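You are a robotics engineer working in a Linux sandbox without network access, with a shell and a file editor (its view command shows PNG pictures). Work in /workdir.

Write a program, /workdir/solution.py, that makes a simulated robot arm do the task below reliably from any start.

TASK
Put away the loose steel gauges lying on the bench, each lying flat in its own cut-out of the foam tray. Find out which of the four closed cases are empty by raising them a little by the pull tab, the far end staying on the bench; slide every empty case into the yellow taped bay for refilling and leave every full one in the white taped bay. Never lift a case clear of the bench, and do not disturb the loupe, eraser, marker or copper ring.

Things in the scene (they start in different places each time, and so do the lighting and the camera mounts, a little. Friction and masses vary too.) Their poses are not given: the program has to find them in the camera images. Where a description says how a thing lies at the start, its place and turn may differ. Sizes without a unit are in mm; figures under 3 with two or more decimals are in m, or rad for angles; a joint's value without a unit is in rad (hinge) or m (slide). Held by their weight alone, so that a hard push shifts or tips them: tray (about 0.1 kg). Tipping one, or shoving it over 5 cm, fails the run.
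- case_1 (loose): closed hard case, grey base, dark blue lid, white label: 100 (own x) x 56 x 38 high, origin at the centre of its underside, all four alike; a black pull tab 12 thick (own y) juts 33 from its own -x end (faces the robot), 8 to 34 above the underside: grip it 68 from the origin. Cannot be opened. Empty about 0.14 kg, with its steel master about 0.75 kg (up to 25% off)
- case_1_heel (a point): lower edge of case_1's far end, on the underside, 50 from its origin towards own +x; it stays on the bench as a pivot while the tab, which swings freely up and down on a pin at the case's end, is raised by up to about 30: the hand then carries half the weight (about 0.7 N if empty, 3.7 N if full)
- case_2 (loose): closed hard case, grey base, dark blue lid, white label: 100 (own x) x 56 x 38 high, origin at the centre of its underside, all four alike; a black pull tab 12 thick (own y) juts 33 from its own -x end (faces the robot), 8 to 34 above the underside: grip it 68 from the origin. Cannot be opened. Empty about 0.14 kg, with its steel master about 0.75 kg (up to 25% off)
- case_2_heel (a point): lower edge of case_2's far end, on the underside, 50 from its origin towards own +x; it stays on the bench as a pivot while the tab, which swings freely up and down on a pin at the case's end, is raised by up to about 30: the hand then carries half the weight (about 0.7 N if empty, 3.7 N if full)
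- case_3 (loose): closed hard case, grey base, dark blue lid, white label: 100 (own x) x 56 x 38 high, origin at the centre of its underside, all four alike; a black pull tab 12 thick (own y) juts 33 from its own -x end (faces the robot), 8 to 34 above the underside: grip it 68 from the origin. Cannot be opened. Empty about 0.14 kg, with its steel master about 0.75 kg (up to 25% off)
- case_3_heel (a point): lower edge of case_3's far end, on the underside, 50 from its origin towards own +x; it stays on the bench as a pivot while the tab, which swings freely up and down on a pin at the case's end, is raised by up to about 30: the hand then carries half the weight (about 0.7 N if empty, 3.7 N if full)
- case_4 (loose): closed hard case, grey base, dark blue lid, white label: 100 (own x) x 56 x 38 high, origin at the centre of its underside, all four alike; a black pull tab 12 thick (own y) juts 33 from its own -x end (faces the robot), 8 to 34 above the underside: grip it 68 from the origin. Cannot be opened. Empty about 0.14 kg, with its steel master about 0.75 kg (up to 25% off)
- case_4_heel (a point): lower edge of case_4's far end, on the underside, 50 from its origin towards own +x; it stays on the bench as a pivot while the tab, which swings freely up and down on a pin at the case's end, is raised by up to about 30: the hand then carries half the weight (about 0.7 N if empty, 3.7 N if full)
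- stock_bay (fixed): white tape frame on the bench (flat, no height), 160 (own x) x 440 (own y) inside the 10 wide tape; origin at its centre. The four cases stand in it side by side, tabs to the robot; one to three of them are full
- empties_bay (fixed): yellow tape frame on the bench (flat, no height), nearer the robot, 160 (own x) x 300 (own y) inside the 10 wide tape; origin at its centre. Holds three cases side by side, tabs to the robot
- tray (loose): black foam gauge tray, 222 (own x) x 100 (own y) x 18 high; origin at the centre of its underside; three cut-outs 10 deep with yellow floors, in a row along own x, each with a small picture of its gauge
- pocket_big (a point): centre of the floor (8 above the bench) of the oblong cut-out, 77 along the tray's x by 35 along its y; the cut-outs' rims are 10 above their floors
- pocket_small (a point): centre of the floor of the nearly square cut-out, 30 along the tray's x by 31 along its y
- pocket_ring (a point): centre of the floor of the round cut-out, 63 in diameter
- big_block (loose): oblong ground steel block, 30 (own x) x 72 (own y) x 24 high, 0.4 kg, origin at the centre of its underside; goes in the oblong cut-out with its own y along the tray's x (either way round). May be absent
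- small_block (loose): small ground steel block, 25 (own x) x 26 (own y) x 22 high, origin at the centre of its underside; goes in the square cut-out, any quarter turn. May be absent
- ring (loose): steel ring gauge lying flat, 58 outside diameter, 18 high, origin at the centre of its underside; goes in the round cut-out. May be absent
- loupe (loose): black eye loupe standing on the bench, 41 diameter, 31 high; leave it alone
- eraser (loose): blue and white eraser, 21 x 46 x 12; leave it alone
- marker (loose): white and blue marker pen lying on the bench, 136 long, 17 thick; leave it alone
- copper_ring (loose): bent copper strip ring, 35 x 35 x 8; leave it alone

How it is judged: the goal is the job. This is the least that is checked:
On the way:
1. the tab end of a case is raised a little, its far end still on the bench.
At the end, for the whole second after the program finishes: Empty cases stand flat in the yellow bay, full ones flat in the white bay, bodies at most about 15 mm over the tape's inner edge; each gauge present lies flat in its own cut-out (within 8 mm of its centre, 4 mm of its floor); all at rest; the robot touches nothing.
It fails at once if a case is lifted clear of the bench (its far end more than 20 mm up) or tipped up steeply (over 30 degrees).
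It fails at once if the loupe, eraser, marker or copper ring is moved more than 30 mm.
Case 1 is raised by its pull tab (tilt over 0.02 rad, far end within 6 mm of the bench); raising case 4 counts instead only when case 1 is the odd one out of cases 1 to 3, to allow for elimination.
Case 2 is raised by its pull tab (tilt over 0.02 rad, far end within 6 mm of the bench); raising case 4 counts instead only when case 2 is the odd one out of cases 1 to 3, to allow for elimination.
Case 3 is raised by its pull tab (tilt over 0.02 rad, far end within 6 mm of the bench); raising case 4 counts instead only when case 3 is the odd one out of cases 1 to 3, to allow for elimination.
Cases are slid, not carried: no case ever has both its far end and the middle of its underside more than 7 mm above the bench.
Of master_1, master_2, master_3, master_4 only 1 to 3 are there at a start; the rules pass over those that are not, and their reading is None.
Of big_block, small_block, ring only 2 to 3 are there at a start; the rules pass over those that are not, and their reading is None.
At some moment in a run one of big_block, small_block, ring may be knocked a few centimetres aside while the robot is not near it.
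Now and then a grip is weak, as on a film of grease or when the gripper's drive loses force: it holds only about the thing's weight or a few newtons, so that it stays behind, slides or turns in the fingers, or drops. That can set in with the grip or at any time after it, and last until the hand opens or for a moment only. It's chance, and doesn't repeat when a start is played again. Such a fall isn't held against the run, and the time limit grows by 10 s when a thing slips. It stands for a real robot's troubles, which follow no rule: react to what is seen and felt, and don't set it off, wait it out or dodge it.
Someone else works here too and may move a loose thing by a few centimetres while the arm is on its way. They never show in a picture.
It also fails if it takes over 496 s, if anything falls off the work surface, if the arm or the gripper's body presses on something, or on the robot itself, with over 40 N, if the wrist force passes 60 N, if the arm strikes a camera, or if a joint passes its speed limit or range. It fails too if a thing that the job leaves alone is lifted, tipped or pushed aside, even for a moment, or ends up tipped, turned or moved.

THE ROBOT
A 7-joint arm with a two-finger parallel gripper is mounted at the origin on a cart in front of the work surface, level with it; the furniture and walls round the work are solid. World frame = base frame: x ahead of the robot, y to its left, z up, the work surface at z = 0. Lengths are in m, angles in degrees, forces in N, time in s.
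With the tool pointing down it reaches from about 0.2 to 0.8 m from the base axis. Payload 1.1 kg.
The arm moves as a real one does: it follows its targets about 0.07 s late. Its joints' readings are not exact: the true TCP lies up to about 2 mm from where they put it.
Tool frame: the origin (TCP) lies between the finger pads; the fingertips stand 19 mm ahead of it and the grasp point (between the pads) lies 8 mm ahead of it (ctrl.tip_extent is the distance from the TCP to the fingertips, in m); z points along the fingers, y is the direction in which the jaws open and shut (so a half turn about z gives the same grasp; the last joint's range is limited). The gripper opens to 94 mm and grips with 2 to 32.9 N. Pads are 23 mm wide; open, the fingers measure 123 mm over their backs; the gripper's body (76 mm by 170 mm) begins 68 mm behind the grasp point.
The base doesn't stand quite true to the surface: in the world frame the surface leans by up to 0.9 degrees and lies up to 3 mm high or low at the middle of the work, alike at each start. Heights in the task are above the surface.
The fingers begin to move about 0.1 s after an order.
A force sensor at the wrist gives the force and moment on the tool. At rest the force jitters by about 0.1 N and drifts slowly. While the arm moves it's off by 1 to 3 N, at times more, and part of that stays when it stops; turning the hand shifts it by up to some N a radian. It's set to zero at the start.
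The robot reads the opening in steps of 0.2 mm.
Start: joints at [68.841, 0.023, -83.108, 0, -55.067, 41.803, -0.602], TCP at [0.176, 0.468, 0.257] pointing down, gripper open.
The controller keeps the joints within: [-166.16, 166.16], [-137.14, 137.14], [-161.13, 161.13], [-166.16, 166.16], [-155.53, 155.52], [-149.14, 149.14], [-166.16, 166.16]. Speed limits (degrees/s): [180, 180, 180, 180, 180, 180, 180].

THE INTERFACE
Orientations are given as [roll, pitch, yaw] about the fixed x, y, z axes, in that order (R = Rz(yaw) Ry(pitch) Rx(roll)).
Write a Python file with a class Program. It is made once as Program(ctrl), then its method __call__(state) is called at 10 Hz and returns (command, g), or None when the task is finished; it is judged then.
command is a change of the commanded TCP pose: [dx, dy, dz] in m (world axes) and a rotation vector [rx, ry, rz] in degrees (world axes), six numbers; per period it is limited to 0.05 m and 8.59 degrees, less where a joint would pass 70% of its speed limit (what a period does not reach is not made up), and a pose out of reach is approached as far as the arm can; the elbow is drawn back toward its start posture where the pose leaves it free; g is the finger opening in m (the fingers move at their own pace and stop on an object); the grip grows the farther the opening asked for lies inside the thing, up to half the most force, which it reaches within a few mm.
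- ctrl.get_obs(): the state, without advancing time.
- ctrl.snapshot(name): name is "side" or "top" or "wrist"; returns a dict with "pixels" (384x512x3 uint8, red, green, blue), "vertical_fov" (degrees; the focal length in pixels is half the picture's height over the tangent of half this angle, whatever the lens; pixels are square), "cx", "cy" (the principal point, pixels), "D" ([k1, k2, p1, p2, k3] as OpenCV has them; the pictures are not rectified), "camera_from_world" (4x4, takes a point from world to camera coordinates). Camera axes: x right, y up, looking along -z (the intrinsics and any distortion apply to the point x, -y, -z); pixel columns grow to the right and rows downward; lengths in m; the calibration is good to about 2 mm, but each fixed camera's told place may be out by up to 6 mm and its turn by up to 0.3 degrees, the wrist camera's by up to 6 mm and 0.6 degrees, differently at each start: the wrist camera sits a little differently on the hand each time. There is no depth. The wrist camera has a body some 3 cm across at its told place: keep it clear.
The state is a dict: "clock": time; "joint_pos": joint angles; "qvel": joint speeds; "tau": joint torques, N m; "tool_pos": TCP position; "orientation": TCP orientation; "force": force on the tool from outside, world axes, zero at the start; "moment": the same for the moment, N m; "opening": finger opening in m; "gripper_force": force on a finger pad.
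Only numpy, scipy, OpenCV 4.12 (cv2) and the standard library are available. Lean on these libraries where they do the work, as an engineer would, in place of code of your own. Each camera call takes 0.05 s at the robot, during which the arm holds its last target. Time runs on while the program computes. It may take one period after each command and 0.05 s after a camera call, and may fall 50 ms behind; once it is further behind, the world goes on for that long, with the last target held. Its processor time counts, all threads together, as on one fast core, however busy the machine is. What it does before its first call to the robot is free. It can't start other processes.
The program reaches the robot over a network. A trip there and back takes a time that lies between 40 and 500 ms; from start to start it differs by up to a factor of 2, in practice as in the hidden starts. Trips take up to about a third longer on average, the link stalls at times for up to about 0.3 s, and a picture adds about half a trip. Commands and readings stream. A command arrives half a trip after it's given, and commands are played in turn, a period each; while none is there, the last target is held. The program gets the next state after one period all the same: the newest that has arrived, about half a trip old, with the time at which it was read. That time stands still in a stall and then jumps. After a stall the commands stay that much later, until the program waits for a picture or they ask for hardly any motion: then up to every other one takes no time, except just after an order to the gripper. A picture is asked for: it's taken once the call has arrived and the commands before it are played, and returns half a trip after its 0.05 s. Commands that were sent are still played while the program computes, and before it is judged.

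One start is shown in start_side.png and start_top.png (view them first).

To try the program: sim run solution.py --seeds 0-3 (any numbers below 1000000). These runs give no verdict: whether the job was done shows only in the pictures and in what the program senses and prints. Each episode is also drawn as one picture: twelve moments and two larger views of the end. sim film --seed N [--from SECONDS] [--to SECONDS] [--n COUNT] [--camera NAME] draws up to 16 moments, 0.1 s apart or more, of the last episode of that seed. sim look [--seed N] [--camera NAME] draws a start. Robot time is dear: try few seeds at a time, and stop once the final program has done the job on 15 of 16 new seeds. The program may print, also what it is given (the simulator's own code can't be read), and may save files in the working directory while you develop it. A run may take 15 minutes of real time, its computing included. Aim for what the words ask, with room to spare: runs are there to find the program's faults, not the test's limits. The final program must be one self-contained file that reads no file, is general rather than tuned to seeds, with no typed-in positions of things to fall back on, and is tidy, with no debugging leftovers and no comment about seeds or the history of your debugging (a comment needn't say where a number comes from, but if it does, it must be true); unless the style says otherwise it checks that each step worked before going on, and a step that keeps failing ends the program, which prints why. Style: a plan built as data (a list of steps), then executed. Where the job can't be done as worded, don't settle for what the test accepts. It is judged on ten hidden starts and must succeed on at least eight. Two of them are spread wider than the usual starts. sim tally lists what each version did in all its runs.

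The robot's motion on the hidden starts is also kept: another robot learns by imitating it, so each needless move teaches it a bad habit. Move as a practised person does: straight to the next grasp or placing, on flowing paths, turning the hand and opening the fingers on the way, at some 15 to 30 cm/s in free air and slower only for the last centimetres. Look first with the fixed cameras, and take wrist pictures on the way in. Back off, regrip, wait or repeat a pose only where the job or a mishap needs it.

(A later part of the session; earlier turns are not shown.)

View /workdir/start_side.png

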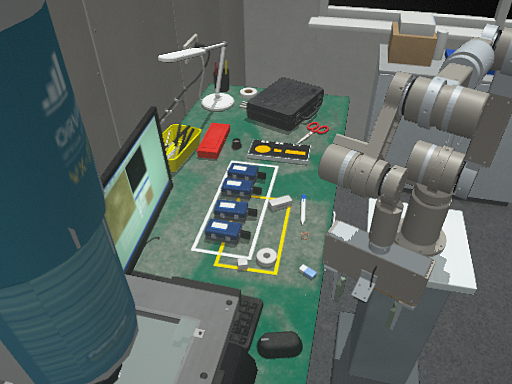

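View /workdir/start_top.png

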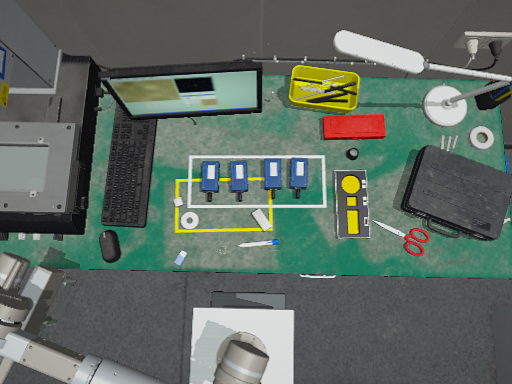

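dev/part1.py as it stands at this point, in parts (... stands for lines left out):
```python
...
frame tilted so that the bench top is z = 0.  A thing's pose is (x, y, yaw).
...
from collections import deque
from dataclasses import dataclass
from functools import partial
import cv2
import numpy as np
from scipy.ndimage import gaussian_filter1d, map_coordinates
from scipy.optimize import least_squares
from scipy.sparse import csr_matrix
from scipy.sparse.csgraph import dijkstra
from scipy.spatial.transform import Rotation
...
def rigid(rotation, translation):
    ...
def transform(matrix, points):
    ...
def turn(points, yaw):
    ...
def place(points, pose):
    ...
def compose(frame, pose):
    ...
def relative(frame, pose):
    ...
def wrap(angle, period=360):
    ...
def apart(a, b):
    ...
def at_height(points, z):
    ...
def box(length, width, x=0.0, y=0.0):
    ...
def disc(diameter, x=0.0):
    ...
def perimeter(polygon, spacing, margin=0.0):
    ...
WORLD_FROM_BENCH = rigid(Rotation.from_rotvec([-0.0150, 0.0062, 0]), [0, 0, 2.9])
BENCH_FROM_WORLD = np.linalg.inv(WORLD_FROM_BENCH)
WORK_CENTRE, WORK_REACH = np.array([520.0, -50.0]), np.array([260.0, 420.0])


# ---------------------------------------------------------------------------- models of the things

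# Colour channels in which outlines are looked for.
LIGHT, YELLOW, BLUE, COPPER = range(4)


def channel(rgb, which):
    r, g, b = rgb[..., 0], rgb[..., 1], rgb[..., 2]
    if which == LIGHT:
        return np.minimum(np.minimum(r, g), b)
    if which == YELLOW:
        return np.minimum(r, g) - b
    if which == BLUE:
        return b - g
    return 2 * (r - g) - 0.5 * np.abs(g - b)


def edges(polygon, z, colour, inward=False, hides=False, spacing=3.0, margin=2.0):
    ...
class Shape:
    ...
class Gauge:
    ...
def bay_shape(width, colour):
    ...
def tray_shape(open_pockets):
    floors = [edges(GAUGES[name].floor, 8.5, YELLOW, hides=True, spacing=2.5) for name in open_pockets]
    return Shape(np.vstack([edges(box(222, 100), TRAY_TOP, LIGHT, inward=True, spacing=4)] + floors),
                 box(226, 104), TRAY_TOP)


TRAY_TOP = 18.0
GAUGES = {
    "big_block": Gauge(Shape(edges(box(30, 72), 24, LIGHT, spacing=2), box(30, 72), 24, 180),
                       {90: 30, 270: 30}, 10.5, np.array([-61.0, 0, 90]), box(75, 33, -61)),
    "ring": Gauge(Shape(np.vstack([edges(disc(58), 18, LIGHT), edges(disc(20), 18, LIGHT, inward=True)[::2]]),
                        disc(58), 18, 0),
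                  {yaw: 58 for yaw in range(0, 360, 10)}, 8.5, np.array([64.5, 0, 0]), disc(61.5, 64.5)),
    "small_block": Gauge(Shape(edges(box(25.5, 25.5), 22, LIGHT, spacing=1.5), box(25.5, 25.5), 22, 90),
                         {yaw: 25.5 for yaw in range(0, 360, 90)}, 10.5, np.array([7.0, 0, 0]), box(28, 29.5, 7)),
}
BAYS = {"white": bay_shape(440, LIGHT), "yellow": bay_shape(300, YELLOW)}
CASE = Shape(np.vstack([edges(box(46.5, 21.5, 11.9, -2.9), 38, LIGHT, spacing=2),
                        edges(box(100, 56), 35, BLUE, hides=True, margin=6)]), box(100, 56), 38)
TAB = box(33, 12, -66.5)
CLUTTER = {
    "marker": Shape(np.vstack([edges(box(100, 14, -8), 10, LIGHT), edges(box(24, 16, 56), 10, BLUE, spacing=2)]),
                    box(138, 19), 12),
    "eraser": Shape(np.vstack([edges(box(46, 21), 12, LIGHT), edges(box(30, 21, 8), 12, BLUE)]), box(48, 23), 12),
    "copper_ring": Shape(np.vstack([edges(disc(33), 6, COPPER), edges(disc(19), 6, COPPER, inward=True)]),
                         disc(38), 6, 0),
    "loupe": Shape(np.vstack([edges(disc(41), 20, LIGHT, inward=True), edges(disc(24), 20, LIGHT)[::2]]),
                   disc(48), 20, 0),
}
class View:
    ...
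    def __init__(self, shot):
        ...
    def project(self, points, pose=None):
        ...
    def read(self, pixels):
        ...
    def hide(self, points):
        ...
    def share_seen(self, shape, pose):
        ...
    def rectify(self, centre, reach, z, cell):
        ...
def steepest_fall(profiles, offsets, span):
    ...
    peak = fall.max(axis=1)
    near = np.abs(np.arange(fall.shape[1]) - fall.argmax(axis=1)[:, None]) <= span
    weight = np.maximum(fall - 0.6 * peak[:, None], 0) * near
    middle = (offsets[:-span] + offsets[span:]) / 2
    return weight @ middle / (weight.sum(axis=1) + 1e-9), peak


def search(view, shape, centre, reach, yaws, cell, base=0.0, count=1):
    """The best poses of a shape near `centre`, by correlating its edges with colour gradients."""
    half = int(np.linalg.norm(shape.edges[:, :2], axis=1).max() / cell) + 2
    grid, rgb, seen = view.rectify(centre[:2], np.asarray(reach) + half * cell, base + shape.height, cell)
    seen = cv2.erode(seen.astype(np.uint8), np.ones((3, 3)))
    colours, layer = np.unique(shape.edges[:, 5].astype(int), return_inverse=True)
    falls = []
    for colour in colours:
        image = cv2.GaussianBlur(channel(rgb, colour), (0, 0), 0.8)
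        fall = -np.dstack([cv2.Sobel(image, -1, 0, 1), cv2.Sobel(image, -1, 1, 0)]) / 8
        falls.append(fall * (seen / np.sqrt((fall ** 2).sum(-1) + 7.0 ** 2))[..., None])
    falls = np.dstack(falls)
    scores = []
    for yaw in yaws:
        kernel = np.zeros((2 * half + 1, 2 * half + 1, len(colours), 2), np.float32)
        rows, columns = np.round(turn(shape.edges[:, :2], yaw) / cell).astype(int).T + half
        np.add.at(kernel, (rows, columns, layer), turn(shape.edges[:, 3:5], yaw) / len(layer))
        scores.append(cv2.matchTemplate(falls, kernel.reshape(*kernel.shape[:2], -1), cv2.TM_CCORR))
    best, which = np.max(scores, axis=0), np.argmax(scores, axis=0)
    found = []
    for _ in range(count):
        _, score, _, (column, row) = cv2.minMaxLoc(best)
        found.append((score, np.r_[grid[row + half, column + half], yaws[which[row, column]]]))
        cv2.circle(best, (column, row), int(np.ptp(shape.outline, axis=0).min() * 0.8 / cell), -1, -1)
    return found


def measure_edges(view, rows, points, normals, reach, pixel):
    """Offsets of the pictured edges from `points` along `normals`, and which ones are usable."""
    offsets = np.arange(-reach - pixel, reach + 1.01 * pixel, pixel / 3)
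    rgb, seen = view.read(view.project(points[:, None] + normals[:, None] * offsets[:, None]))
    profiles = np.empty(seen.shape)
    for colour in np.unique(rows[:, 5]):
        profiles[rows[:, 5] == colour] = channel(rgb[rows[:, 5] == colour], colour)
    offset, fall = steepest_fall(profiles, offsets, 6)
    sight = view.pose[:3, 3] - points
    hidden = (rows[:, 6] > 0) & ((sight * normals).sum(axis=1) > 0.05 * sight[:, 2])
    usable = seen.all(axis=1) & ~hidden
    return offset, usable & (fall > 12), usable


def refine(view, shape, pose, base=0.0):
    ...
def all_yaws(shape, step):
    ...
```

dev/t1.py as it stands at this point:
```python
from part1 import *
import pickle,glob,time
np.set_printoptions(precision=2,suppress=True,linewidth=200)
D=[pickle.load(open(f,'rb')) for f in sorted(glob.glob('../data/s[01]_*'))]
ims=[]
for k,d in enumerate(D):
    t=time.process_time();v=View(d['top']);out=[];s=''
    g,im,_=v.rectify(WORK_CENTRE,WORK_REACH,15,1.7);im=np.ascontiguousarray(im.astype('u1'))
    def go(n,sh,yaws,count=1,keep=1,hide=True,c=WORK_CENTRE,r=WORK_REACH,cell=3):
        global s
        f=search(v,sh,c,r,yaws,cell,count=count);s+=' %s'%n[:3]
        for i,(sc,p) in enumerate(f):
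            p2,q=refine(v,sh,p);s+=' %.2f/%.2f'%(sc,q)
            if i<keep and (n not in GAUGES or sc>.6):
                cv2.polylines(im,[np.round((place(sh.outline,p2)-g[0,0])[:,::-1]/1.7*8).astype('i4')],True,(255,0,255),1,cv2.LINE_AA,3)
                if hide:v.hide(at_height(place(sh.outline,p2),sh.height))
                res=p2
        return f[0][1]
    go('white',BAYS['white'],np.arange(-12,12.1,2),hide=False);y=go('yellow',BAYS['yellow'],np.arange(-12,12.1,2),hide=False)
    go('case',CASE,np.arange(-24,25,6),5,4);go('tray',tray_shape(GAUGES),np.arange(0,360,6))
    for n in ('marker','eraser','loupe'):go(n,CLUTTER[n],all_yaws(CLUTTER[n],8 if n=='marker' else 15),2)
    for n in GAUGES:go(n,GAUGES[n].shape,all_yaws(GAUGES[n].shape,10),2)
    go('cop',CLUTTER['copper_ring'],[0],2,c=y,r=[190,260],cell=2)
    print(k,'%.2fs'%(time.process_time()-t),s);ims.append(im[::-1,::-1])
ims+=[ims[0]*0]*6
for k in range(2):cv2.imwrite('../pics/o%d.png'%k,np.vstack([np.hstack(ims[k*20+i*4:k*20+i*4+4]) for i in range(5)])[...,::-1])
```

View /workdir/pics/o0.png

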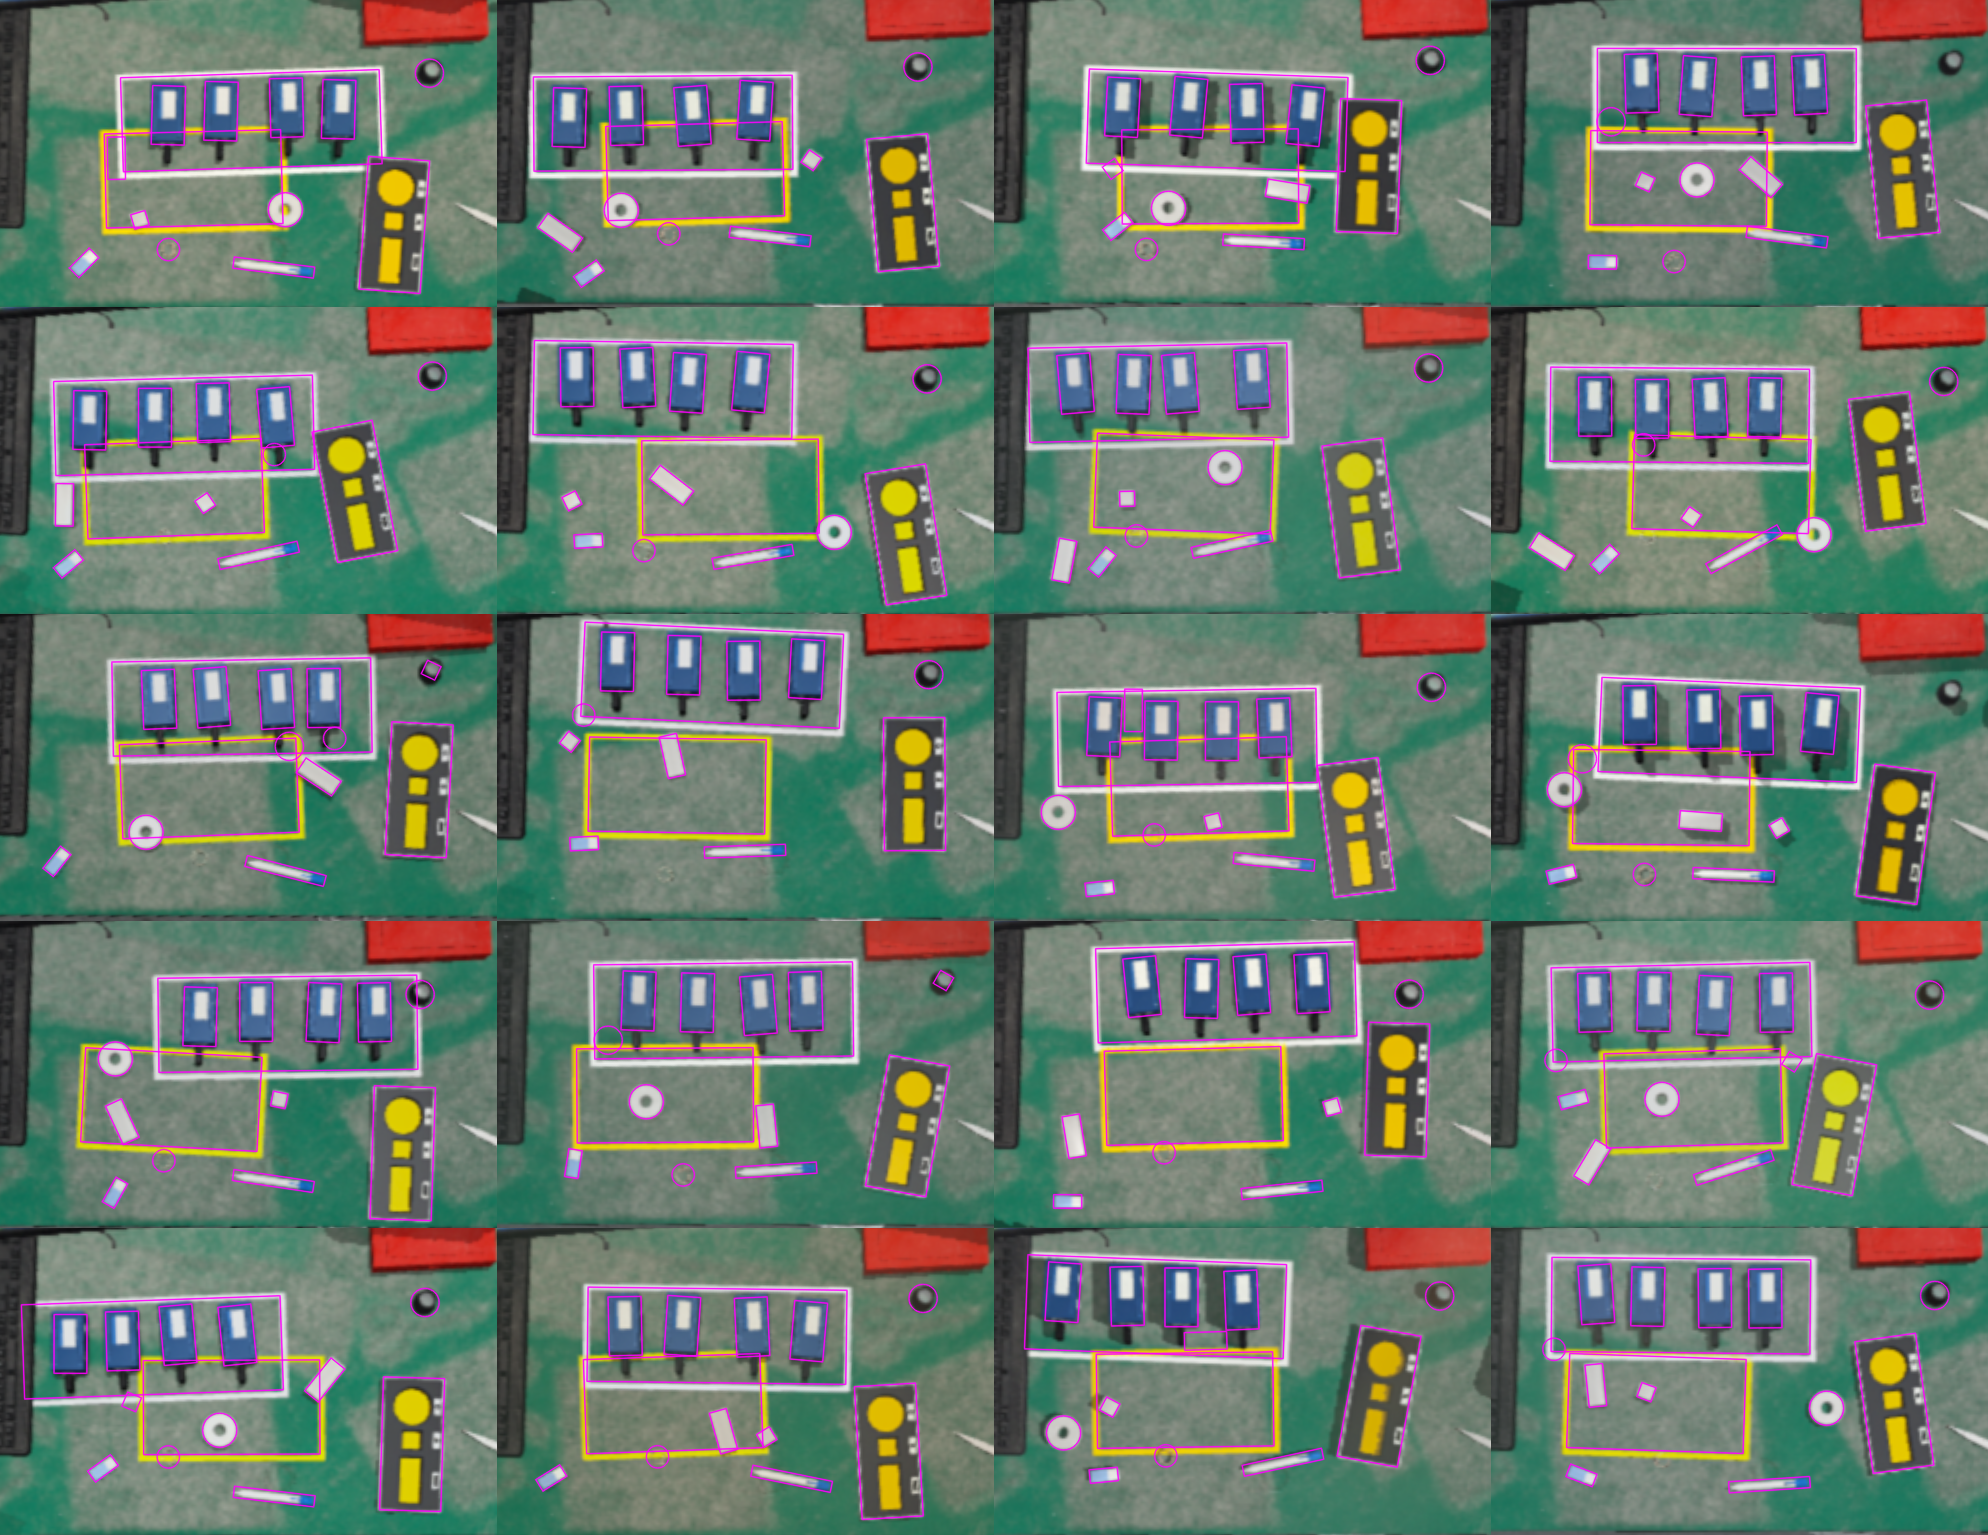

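```bash
cd /workdir/dev; cat > t2.py <<'E'
from part1 import *
import pickle,glob
D=[pickle.load(open(f,'rb')) for f in sorted(glob.glob('../data/s0_*'))]
R=[]
for d in D:
    row=[]
    for n in('top','side'):
        v=View(d[n]);g,im,_=v.rectify((380,50),(70,110),4,1);im=im[::-1,::-1]
        c=np.clip((im[...,0]-im[...,1]-.25*abs(im[...,1]-im[...,2]))*5+128,0,255)
        row+=[im,np.dstack([c]*3)]
    R.append(np.hstack(row))
cv2.imwrite('../pics/z.png',np.hstack([np.vstack(R[:9]),np.vstack(R[9:])])[...,::-1].astype('u1'))
E
python3 t2.py
```

View /workdir/pics/z.png

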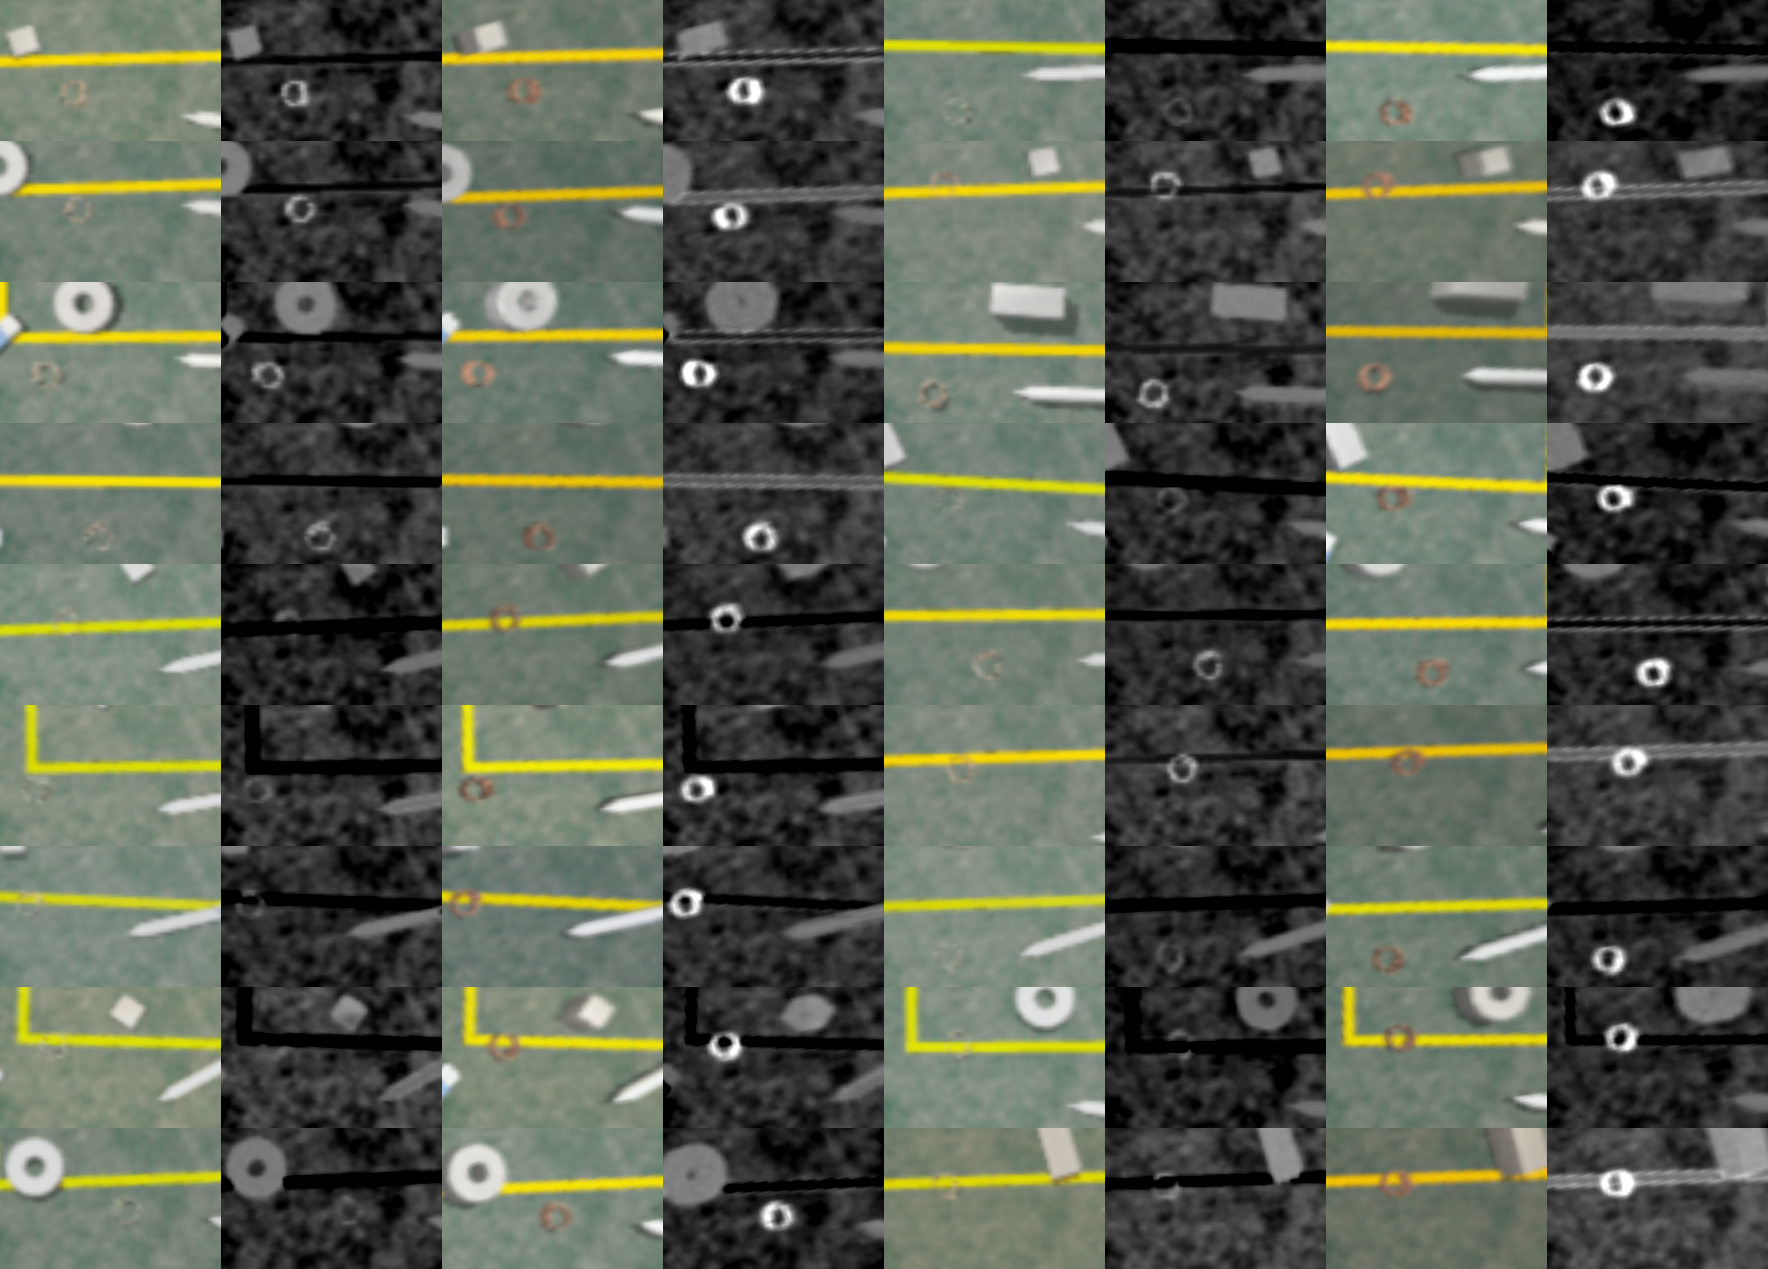

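```bash
cd /workdir/dev; python3 - <<'E'
s=open('part1.py').read()
a=s.index('def search(');b=s.index('def measure_edges')
s=s[:a]+'''def search(view, shape, centre, reach, yaws, cell, base=0.0, count=1):
    """The best (score, pose) of a shape near `centre`, by matching its edges to colour gradients."""
    rows = shape.edges[np.linspace(0, len(shape.edges) - 1, min(len(shape.edges), 56)).astype(int)]
    half = int(np.linalg.norm(rows[:, :2], axis=1).max() / cell) + 2
    grid, rgb, seen = view.rectify(centre[:2], np.asarray(reach) + half * cell, base + shape.height, cell)
    seen = cv2.erode(seen.astype(np.uint8), np.ones((3, 3)))
    directions = turn([[1.0, 0.0]], 0) if False else disc(2)[::2].astype(np.float32)
    falls = {}
    for colour in np.unique(rows[:, 5]):
        image = cv2.GaussianBlur(channel(rgb, colour), (0, 0), 0.8)
        along_x, along_y = cv2.Sobel(image, -1, 0, 1) / 8, cv2.Sobel(image, -1, 1, 0) / 8
        scale = seen / np.sqrt(along_x ** 2 + along_y ** 2 + 7.0 ** 2)
        falls[colour] = [-(x * along_x + y * along_y) * scale for x, y in directions]
    height, width = np.subtract(seen.shape, 2 * half)
    scores = np.zeros((len(yaws), height, width), np.float32)
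    for score, yaw in zip(scores, yaws):
        cells = np.round(turn(rows[:, :2], yaw) / cell).astype(int) + half
        facing = (turn(rows[:, 3:5], yaw) @ directions.T).argmax(axis=1)
        for (i, j), colour, direction in zip(cells, rows[:, 5], facing):
            score += falls[colour][direction][i:i + height, j:j + width]
    best, found = scores.max(axis=0) / len(rows), []
    for _ in range(count):
        _, score, _, (j, i) = cv2.minMaxLoc(best)
        found.append((score, np.r_[grid[i + half, j + half], yaws[scores[:, i, j].argmax()]]))
        cv2.circle(best, (j, i), int(np.ptp(shape.outline, axis=0).min() * 0.8 / cell), -1, -1)
    return found


'''.replace("turn([[1.0, 0.0]], 0) if False else ","")+s[b:]
s=s.replace("LIGHT, YELLOW, BLUE, COPPER = range(4)","LIGHT, DARK, YELLOW, BLUE, COPPER = range(5)")
s=s.replace("    if which == YELLOW:","    if which == DARK:\n        return -g\n    if which == YELLOW:")
s=s.replace("return 2 * (r - g) - 0.5 * np.abs(g - b)","return np.maximum(2 * (r - g) - 0.5 * np.abs(g - b) - 10, 0)")
s=s.replace("edges(box(222, 100), TRAY_TOP, LIGHT, inward=True, spacing=4)","edges(box(222, 100), TRAY_TOP, DARK, spacing=4)")
a=s.index('    "copper_ring": Shape');b=s.index('# ------',a)
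s=s[:a]+'''    "loupe": Shape(edges(disc(43), 15, DARK), disc(52), 15, 0),
    "copper_ring": Shape(edges(disc(33), 4, COPPER), disc(38), 4, 0),
}


'''+s[b:]
s+='''

def steel_contrast(view, shape, pose, base=0.0):
    """How much lighter the dullest part of a gauge's top face is than its surroundings."""
    rim = perimeter(shape.outline, 3.0)[0]
    rings = place(np.stack([rim * 0.55, rim * 0.7, rim * (1 + 14 / np.ptp(rim, axis=0))]), pose)
    light = channel(view.read(view.project(at_height(rings, base + shape.height)))[0], LIGHT)
    return np.percentile(light[:2], 10) - np.percentile(light[2], 60)
'''
open('part1.py','w').write(s)
s=open('t1.py').read()
s=s.replace("s+=' %.2f/%.2f'%(sc,q)","s+=' %.2f/%.2f'%(sc,q)+('/%d'%steel_contrast(v,sh,p2) if n in GAUGES else '')").replace("sc>.6","sc>.6 and steel_contrast(v,sh,p2)>20")
s=s.replace("np.arange(0,360,6))","np.arange(0,360,6),2)").replace("5,4)","4,4)")
s=s.replace("    go('cop'","""    if 'side' in d:
      v=View(d['side']);y2=go('yellow',BAYS['yellow'],[y[2]],c=y,r=30,hide=False);s+=str(y2-y)
      go('cop'""")
open('t1.py','w').write(s)
E
OMP_NUM_THREADS=1 OPENBLAS_NUM_THREADS=1 python3 t1.py | sed 's/whi.* tra/tra/'
```

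View /workdir/pics/o1.png

```text
0 0.63s  tra 0.79/0.67 0.38/0.03 mar 0.91/0.92 0.80/0.00 era 0.87/0.97 0.70/0.50 lou 0.88/0.69 0.66/0.48 big 0.84/0.87/2 0.71/0.50/1 rin 0.98/0.95/164 0.52/0.47/12 sma 0.93/0.98/74 0.71/0.30/1 yel 0.64/0.67[  6. -12.   0.] cop 0.55/0.45 0.01/0.00
1 0.61s  tra 0.81/0.73 0.40/0.17 mar 0.91/0.93 0.80/0.05 era 0.86/0.99 0.62/0.41 lou 0.90/0.83 0.65/0.56 big 0.93/1.00/107 0.78/0.52/-13 rin 0.97/1.00/105 0.57/0.29/2 sma 0.94/1.00/138 0.67/0.67/52 yel 0.63/0.53[-9.  9.  0.] cop 0.40/0.28 0.01/0.00
2 0.53s  tra 0.77/0.77 0.41/0.23 mar 0.91/0.89 0.80/0.05 era 0.85/0.93 0.62/0.37 lou 0.91/0.66 0.65/0.41 big 0.91/0.97/118 0.68/0.77/-2 rin 0.97/1.00/93 0.53/0.47/10 sma 0.69/0.38/1 0.66/0.35/-5 yel 0.50/0.53[ 3. 12.  0.] cop 0.50/0.39 0.31/0.31
3 0.57s  tra 0.77/0.74 0.41/0.18 mar 0.91/0.92 0.81/0.00 era 0.85/0.97 0.63/0.37 lou 0.87/0.80 0.52/0.34 big 0.94/1.00/84 0.82/0.86/-18 rin 0.97/1.00/103 0.50/0.18/0 sma 0.93/1.00/76 0.67/0.35/-4 yel 0.85/0.75[0. 0. 0.] cop 0.41/0.31 0.00/0.00
4 0.56s  tra 0.84/0.70 0.39/0.20 mar 0.89/0.93 0.75/0.35 era 0.86/0.90 0.61/0.51 lou 0.92/0.77 0.55/0.33 big 0.88/0.86/106 0.68/0.49/-46 rin 0.55/0.54/10 0.51/0.23/10 sma 0.92/1.00/74 0.71/0.45/-2 yel 0.69/0.58[6. 3. 0.] cop 0.24/0.30 0.00/0.00
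5 0.58s  tra 0.69/0.67 0.36/0.15 mar 0.90/0.93 0.78/0.42 era 0.83/0.99 0.67/0.69 lou 0.92/0.75 0.60/0.47 big 0.93/1.00/78 0.71/0.50/10 rin 0.98/1.00/155 0.54/0.50/11 sma 0.93/1.00/91 0.69/0.75/41 yel 0.92/0.81[3. 0. 0.] cop 0.39/0.34 0.02/0.00
6 0.58s  tra 0.72/0.70 0.36/0.02 mar 0.87/0.91 0.77/0.59 era 0.83/0.89 0.71/0.66 lou 0.90/0.80 0.50/0.34 big 0.94/1.00/106 0.71/0.73/12 rin 0.96/1.00/84 0.49/0.49/6 sma 0.93/1.00/79 0.69/0.35/30 yel 0.91/0.86[0. 6. 0.] cop 0.41/0.41 0.00/0.00
7 0.51s  tra 0.84/0.70 0.41/0.05 mar 0.89/0.92 0.79/0.46 era 0.88/0.96 0.61/0.44 lou 0.92/0.80 0.72/0.53 big 0.95/1.00/121 0.70/0.73/40 rin 0.98/1.00/168 0.57/0.28/3 sma 0.92/1.00/76 0.68/0.65/25 yel 0.72/0.65[ 0. -9.  0.] cop 0.40/0.36 0.02/0.00
8 0.49s  tra 0.74/0.70 0.37/0.15 mar 0.91/0.89 0.78/0.44 era 0.90/0.89 0.67/0.50 lou 0.86/0.64 0.54/0.34 big 0.86/0.88/144 0.77/0.83/-5 rin 0.97/1.00/104 0.51/0.49/8 sma 0.78/0.72/27 0.68/0.57/-10 yel 0.80/0.65[-6. 12.  0.] cop 0.38/0.27 0.00/0.00
9 0.55s  tra 0.80/0.70 0.37/0.20 mar 0.92/0.91 0.76/0.71 era 0.85/1.00 0.63/0.49 lou 0.92/0.83 0.59/0.38 big 0.90/0.99/78 0.69/0.72/2 rin 0.52/0.51/10 0.48/0.35/16 sma 0.94/1.00/133 0.70/0.62/0 yel 0.94/0.89[0. 0. 0.] cop 0.38/0.38 0.00/0.00
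10 0.52s  tra 0.73/0.60 0.38/0.08 mar 0.90/0.89 0.80/0.00 era 0.84/1.00 0.58/0.44 lou 0.89/0.83 0.66/0.39 big 0.67/0.58/32 0.59/0.46/-2 rin 0.91/0.93/87 0.51/0.45/-13 sma 0.92/1.00/72 0.66/0.27/10 yel 0.52/0.54[0. 9. 0.] cop 0.51/0.50 0.29/0.30
11 0.56s  tra 0.72/0.69 0.40/0.22 mar 0.87/0.93 0.78/0.55 era 0.90/1.00 0.58/0.17 lou 0.86/0.77 0.69/0.36 big 0.93/1.00/76 0.66/0.32/-16 rin 0.97/1.00/124 0.58/0.24/-17 sma 0.94/1.00/150 0.68/0.55/27 yel 0.79/0.84[18. -3.  0.] cop 0.59/0.08 0.00/0.00
12 0.52s  tra 0.65/0.62 0.41/0.34 mar 0.91/0.90 0.79/0.05 era 0.86/0.99 0.58/0.44 lou 0.89/0.78 0.64/0.42 big 0.92/1.00/85 0.72/0.43/-3 rin 0.97/1.00/104 0.51/0.49/9 sma 0.94/1.00/142 0.80/0.76/33 yel 0.91/0.86[3. 3. 0.] cop 0.46/0.44 0.00/0.00
13 0.52s  tra 0.73/0.70 0.38/0.05 mar 0.92/0.92 0.76/0.54 era 0.84/0.87 0.70/0.50 lou 0.88/0.78 0.56/0.33 big 0.94/1.00/127 0.82/0.52/-7 rin 0.96/1.00/93 0.47/0.47/6 sma 0.73/0.45/8 0.73/0.52/-15 yel 0.95/0.89[-9. -3.  0.] cop 0.48/0.36 0.00/0.00
14 0.54s  tra 0.78/0.66 0.44/0.30 mar 0.86/0.93 0.75/0.76 era 0.89/0.90 0.60/0.50 lou 0.91/0.83 0.59/0.36 big 0.94/1.00/84 0.69/0.50/-4 rin 0.52/0.40/2 0.51/0.47/11 sma 0.94/0.97/140 0.74/0.43/17 yel 0.98/0.85[ 6. -3.  0.] cop 0.54/0.52 0.00/0.00
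15 0.53s  tra 0.70/0.63 0.38/0.15 mar 0.90/0.88 0.78/0.38 era 0.82/0.90 0.73/0.73 lou 0.91/0.77 0.56/0.38 big 0.93/0.99/80 0.74/0.14/24 rin 0.96/1.00/81 0.50/0.49/8 sma 0.71/0.52/2 0.66/0.37/15 yel 0.91/0.86[-6.  3.  0.] cop 0.32/0.22 0.02/0.00
16 0.61s  tra 0.74/0.70 0.40/0.11 mar 0.91/0.94 0.79/0.05 era 0.84/0.93 0.61/0.43 lou 0.92/0.80 0.69/0.39 big 0.95/0.98/141 0.63/0.59/12 rin 0.96/1.00/98 0.58/0.40/6 sma 0.73/0.53/8 0.66/0.28/-11 yel 0.67/0.66[6. 3. 0.] cop 0.31/0.25 0.00/0.00
17 0.57s  tra 0.69/0.68 0.41/0.22 mar 0.90/0.88 0.80/0.48 era 0.91/1.00 0.62/0.43 lou 0.88/0.75 0.71/0.42 big 0.91/1.00/70 0.62/0.56/5 rin 0.54/0.25/-8 0.50/0.50/8 sma 0.92/1.00/111 0.65/0.72/24 yel 0.81/0.69[ 6. -9.  0.] cop 0.62/0.56 0.10/0.16
18 0.49s  tra 0.75/0.65 0.37/0.15 mar 0.89/0.95 0.78/0.65 era 0.83/0.96 0.73/0.73 lou 0.78/0.69 0.66/0.54 big 0.73/0.57/49 0.69/0.71/38 rin 0.97/0.89/94 0.50/0.49/9 sma 0.92/0.62/76 0.71/0.37/7
19 0.49s  tra 0.72/0.64 0.39/0.08 mar 0.91/0.89 0.76/0.00 era 0.82/0.99 0.57/0.56 lou 0.89/0.72 0.56/0.27 big 0.89/0.97/76 0.69/0.79/24 rin 0.98/1.00/166 0.48/0.46/7 sma 0.93/1.00/72 0.66/0.62/7
20 0.56s  tra 0.81/0.70 0.38/0.19 mar 0.92/0.91 0.77/0.55 era 0.85/1.00 0.65/0.41 lou 0.89/0.80 0.70/0.68 big 0.93/1.00/81 0.67/0.78/-43 rin 0.97/1.00/97 0.59/0.51/15 sma 0.90/1.00/77 0.69/0.75/-11
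21 0.52s  tra 0.67/0.63 0.40/0.11 mar 0.93/0.93 0.78/0.00 era 0.86/0.99 0.63/0.40 lou 0.91/0.75 0.66/0.31 big 0.91/1.00/75 0.83/0.23/-4 rin 0.97/1.00/98 0.47/0.47/4 sma 0.95/1.00/148 0.66/0.25/13
22 0.56s  tra 0.80/0.70 0.40/0.04 mar 0.91/0.92 0.80/0.75 era 0.86/0.97 0.70/0.57 lou 0.88/0.75 0.60/0.34 big 0.92/1.00/73 0.63/0.53/30 rin 0.56/0.31/17 0.50/0.36/-7 sma 0.92/1.00/78 0.76/0.53/5
23 0.48s  tra 0.84/0.70 0.41/0.23 mar 0.91/0.91 0.79/0.00 era 0.86/0.96 0.62/0.53 lou 0.93/0.84 0.59/0.31 big 0.95/1.00/91 0.74/0.53/15 rin 0.96/1.00/94 0.58/0.40/-19 sma 0.94/1.00/99 0.80/0.62/32
24 0.46s  tra 0.79/0.64 0.39/0.13 mar 0.89/0.94 0.74/0.43 era 0.86/0.97 0.55/0.53 lou 0.69/0.42 0.68/0.73 big 0.86/0.87/80 0.79/0.38/10 rin 0.96/1.00/83 0.56/0.20/-16 sma 0.83/0.30/36 0.67/0.42/-51
25 0.48s  tra 0.77/0.63 0.38/0.20 mar 0.89/0.89 0.78/0.81 era 0.78/0.76 0.63/0.49 lou 0.93/0.75 0.60/0.45 big 0.93/1.00/89 0.63/0.39/11 rin 0.95/1.00/92 0.55/0.49/9 sma 0.70/0.73/30 0.66/0.43/-5
26 0.58s  tra 0.82/0.68 0.38/0.36 mar 0.91/0.96 0.80/0.39 era 0.85/0.99 0.70/0.71 lou 0.91/0.83 0.52/0.31 big 0.77/0.86/96 0.74/0.57/-2 rin 0.96/1.00/92 0.61/0.40/5 sma 0.93/0.98/78 0.73/0.47/-24
27 0.57s  tra 0.80/0.70 0.40/0.11 mar 0.89/0.87 0.81/0.87 era 0.87/0.97 0.69/0.41 lou 0.90/0.86 0.55/0.34 big 0.94/1.00/125 0.61/0.48/-96 rin 0.44/0.34/1 0.44/0.25/-15 sma 0.80/0.88/110 0.66/0.37/-27
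28 0.56s  tra 0.73/0.65 0.37/0.24 mar 0.90/0.91 0.76/0.37 era 0.87/0.86 0.57/0.46 lou 0.89/0.75 0.58/0.41 big 0.92/1.00/90 0.67/0.41/2 rin 0.51/0.50/9 0.51/0.22/-3 sma 0.94/1.00/82 0.71/0.67/12
29 0.59s  tra 0.74/0.77 0.49/0.22 mar 0.88/0.87 0.78/0.10 era 0.89/0.99 0.62/0.27 lou 0.90/0.80 0.55/0.31 big 0.93/1.00/79 0.77/0.34/-14 rin 0.50/0.38/-6 0.50/0.46/8 sma 0.81/0.87/90 0.70/0.22/-19
30 0.59s  tra 0.76/0.57 0.40/0.15 mar 0.90/0.87 0.81/0.86 era 0.84/0.91 0.68/0.41 lou 0.88/0.73 0.53/0.36 big 0.94/1.00/80 0.70/0.72/-4 rin 0.96/1.00/98 0.50/0.33/-51 sma 0.92/1.00/70 0.77/0.72/60
31 0.56s  tra 0.61/0.65 0.37/0.16 mar 0.90/0.93 0.80/0.60 era 0.87/0.93 0.60/0.44 lou 0.88/0.61 0.56/0.42 big 0.96/1.00/158 0.71/0.84/32 rin 0.51/0.38/1 0.51/0.49/8 sma 0.94/1.00/117 0.67/0.70/23
32 0.61s  tra 0.83/0.73 0.39/0.26 mar 0.90/0.91 0.78/0.05 era 0.79/0.91 0.58/0.50 lou 0.92/0.81 0.56/0.41 big 0.63/0.37/-26 0.62/0.36/14 rin 0.98/0.97/162 0.54/0.49/11 sma 0.80/0.72/78 0.72/0.60/41
33 0.81s  tra 0.82/0.61 0.41/0.15 mar 0.90/0.93 0.74/0.00 era 0.86/0.99 0.58/0.30 lou 0.89/0.84 0.70/0.38 big 0.93/0.91/152 0.75/0.81/-24 rin 0.96/1.00/101 0.58/0.26/0 sma 0.75/0.57/10 0.71/0.37/7
```

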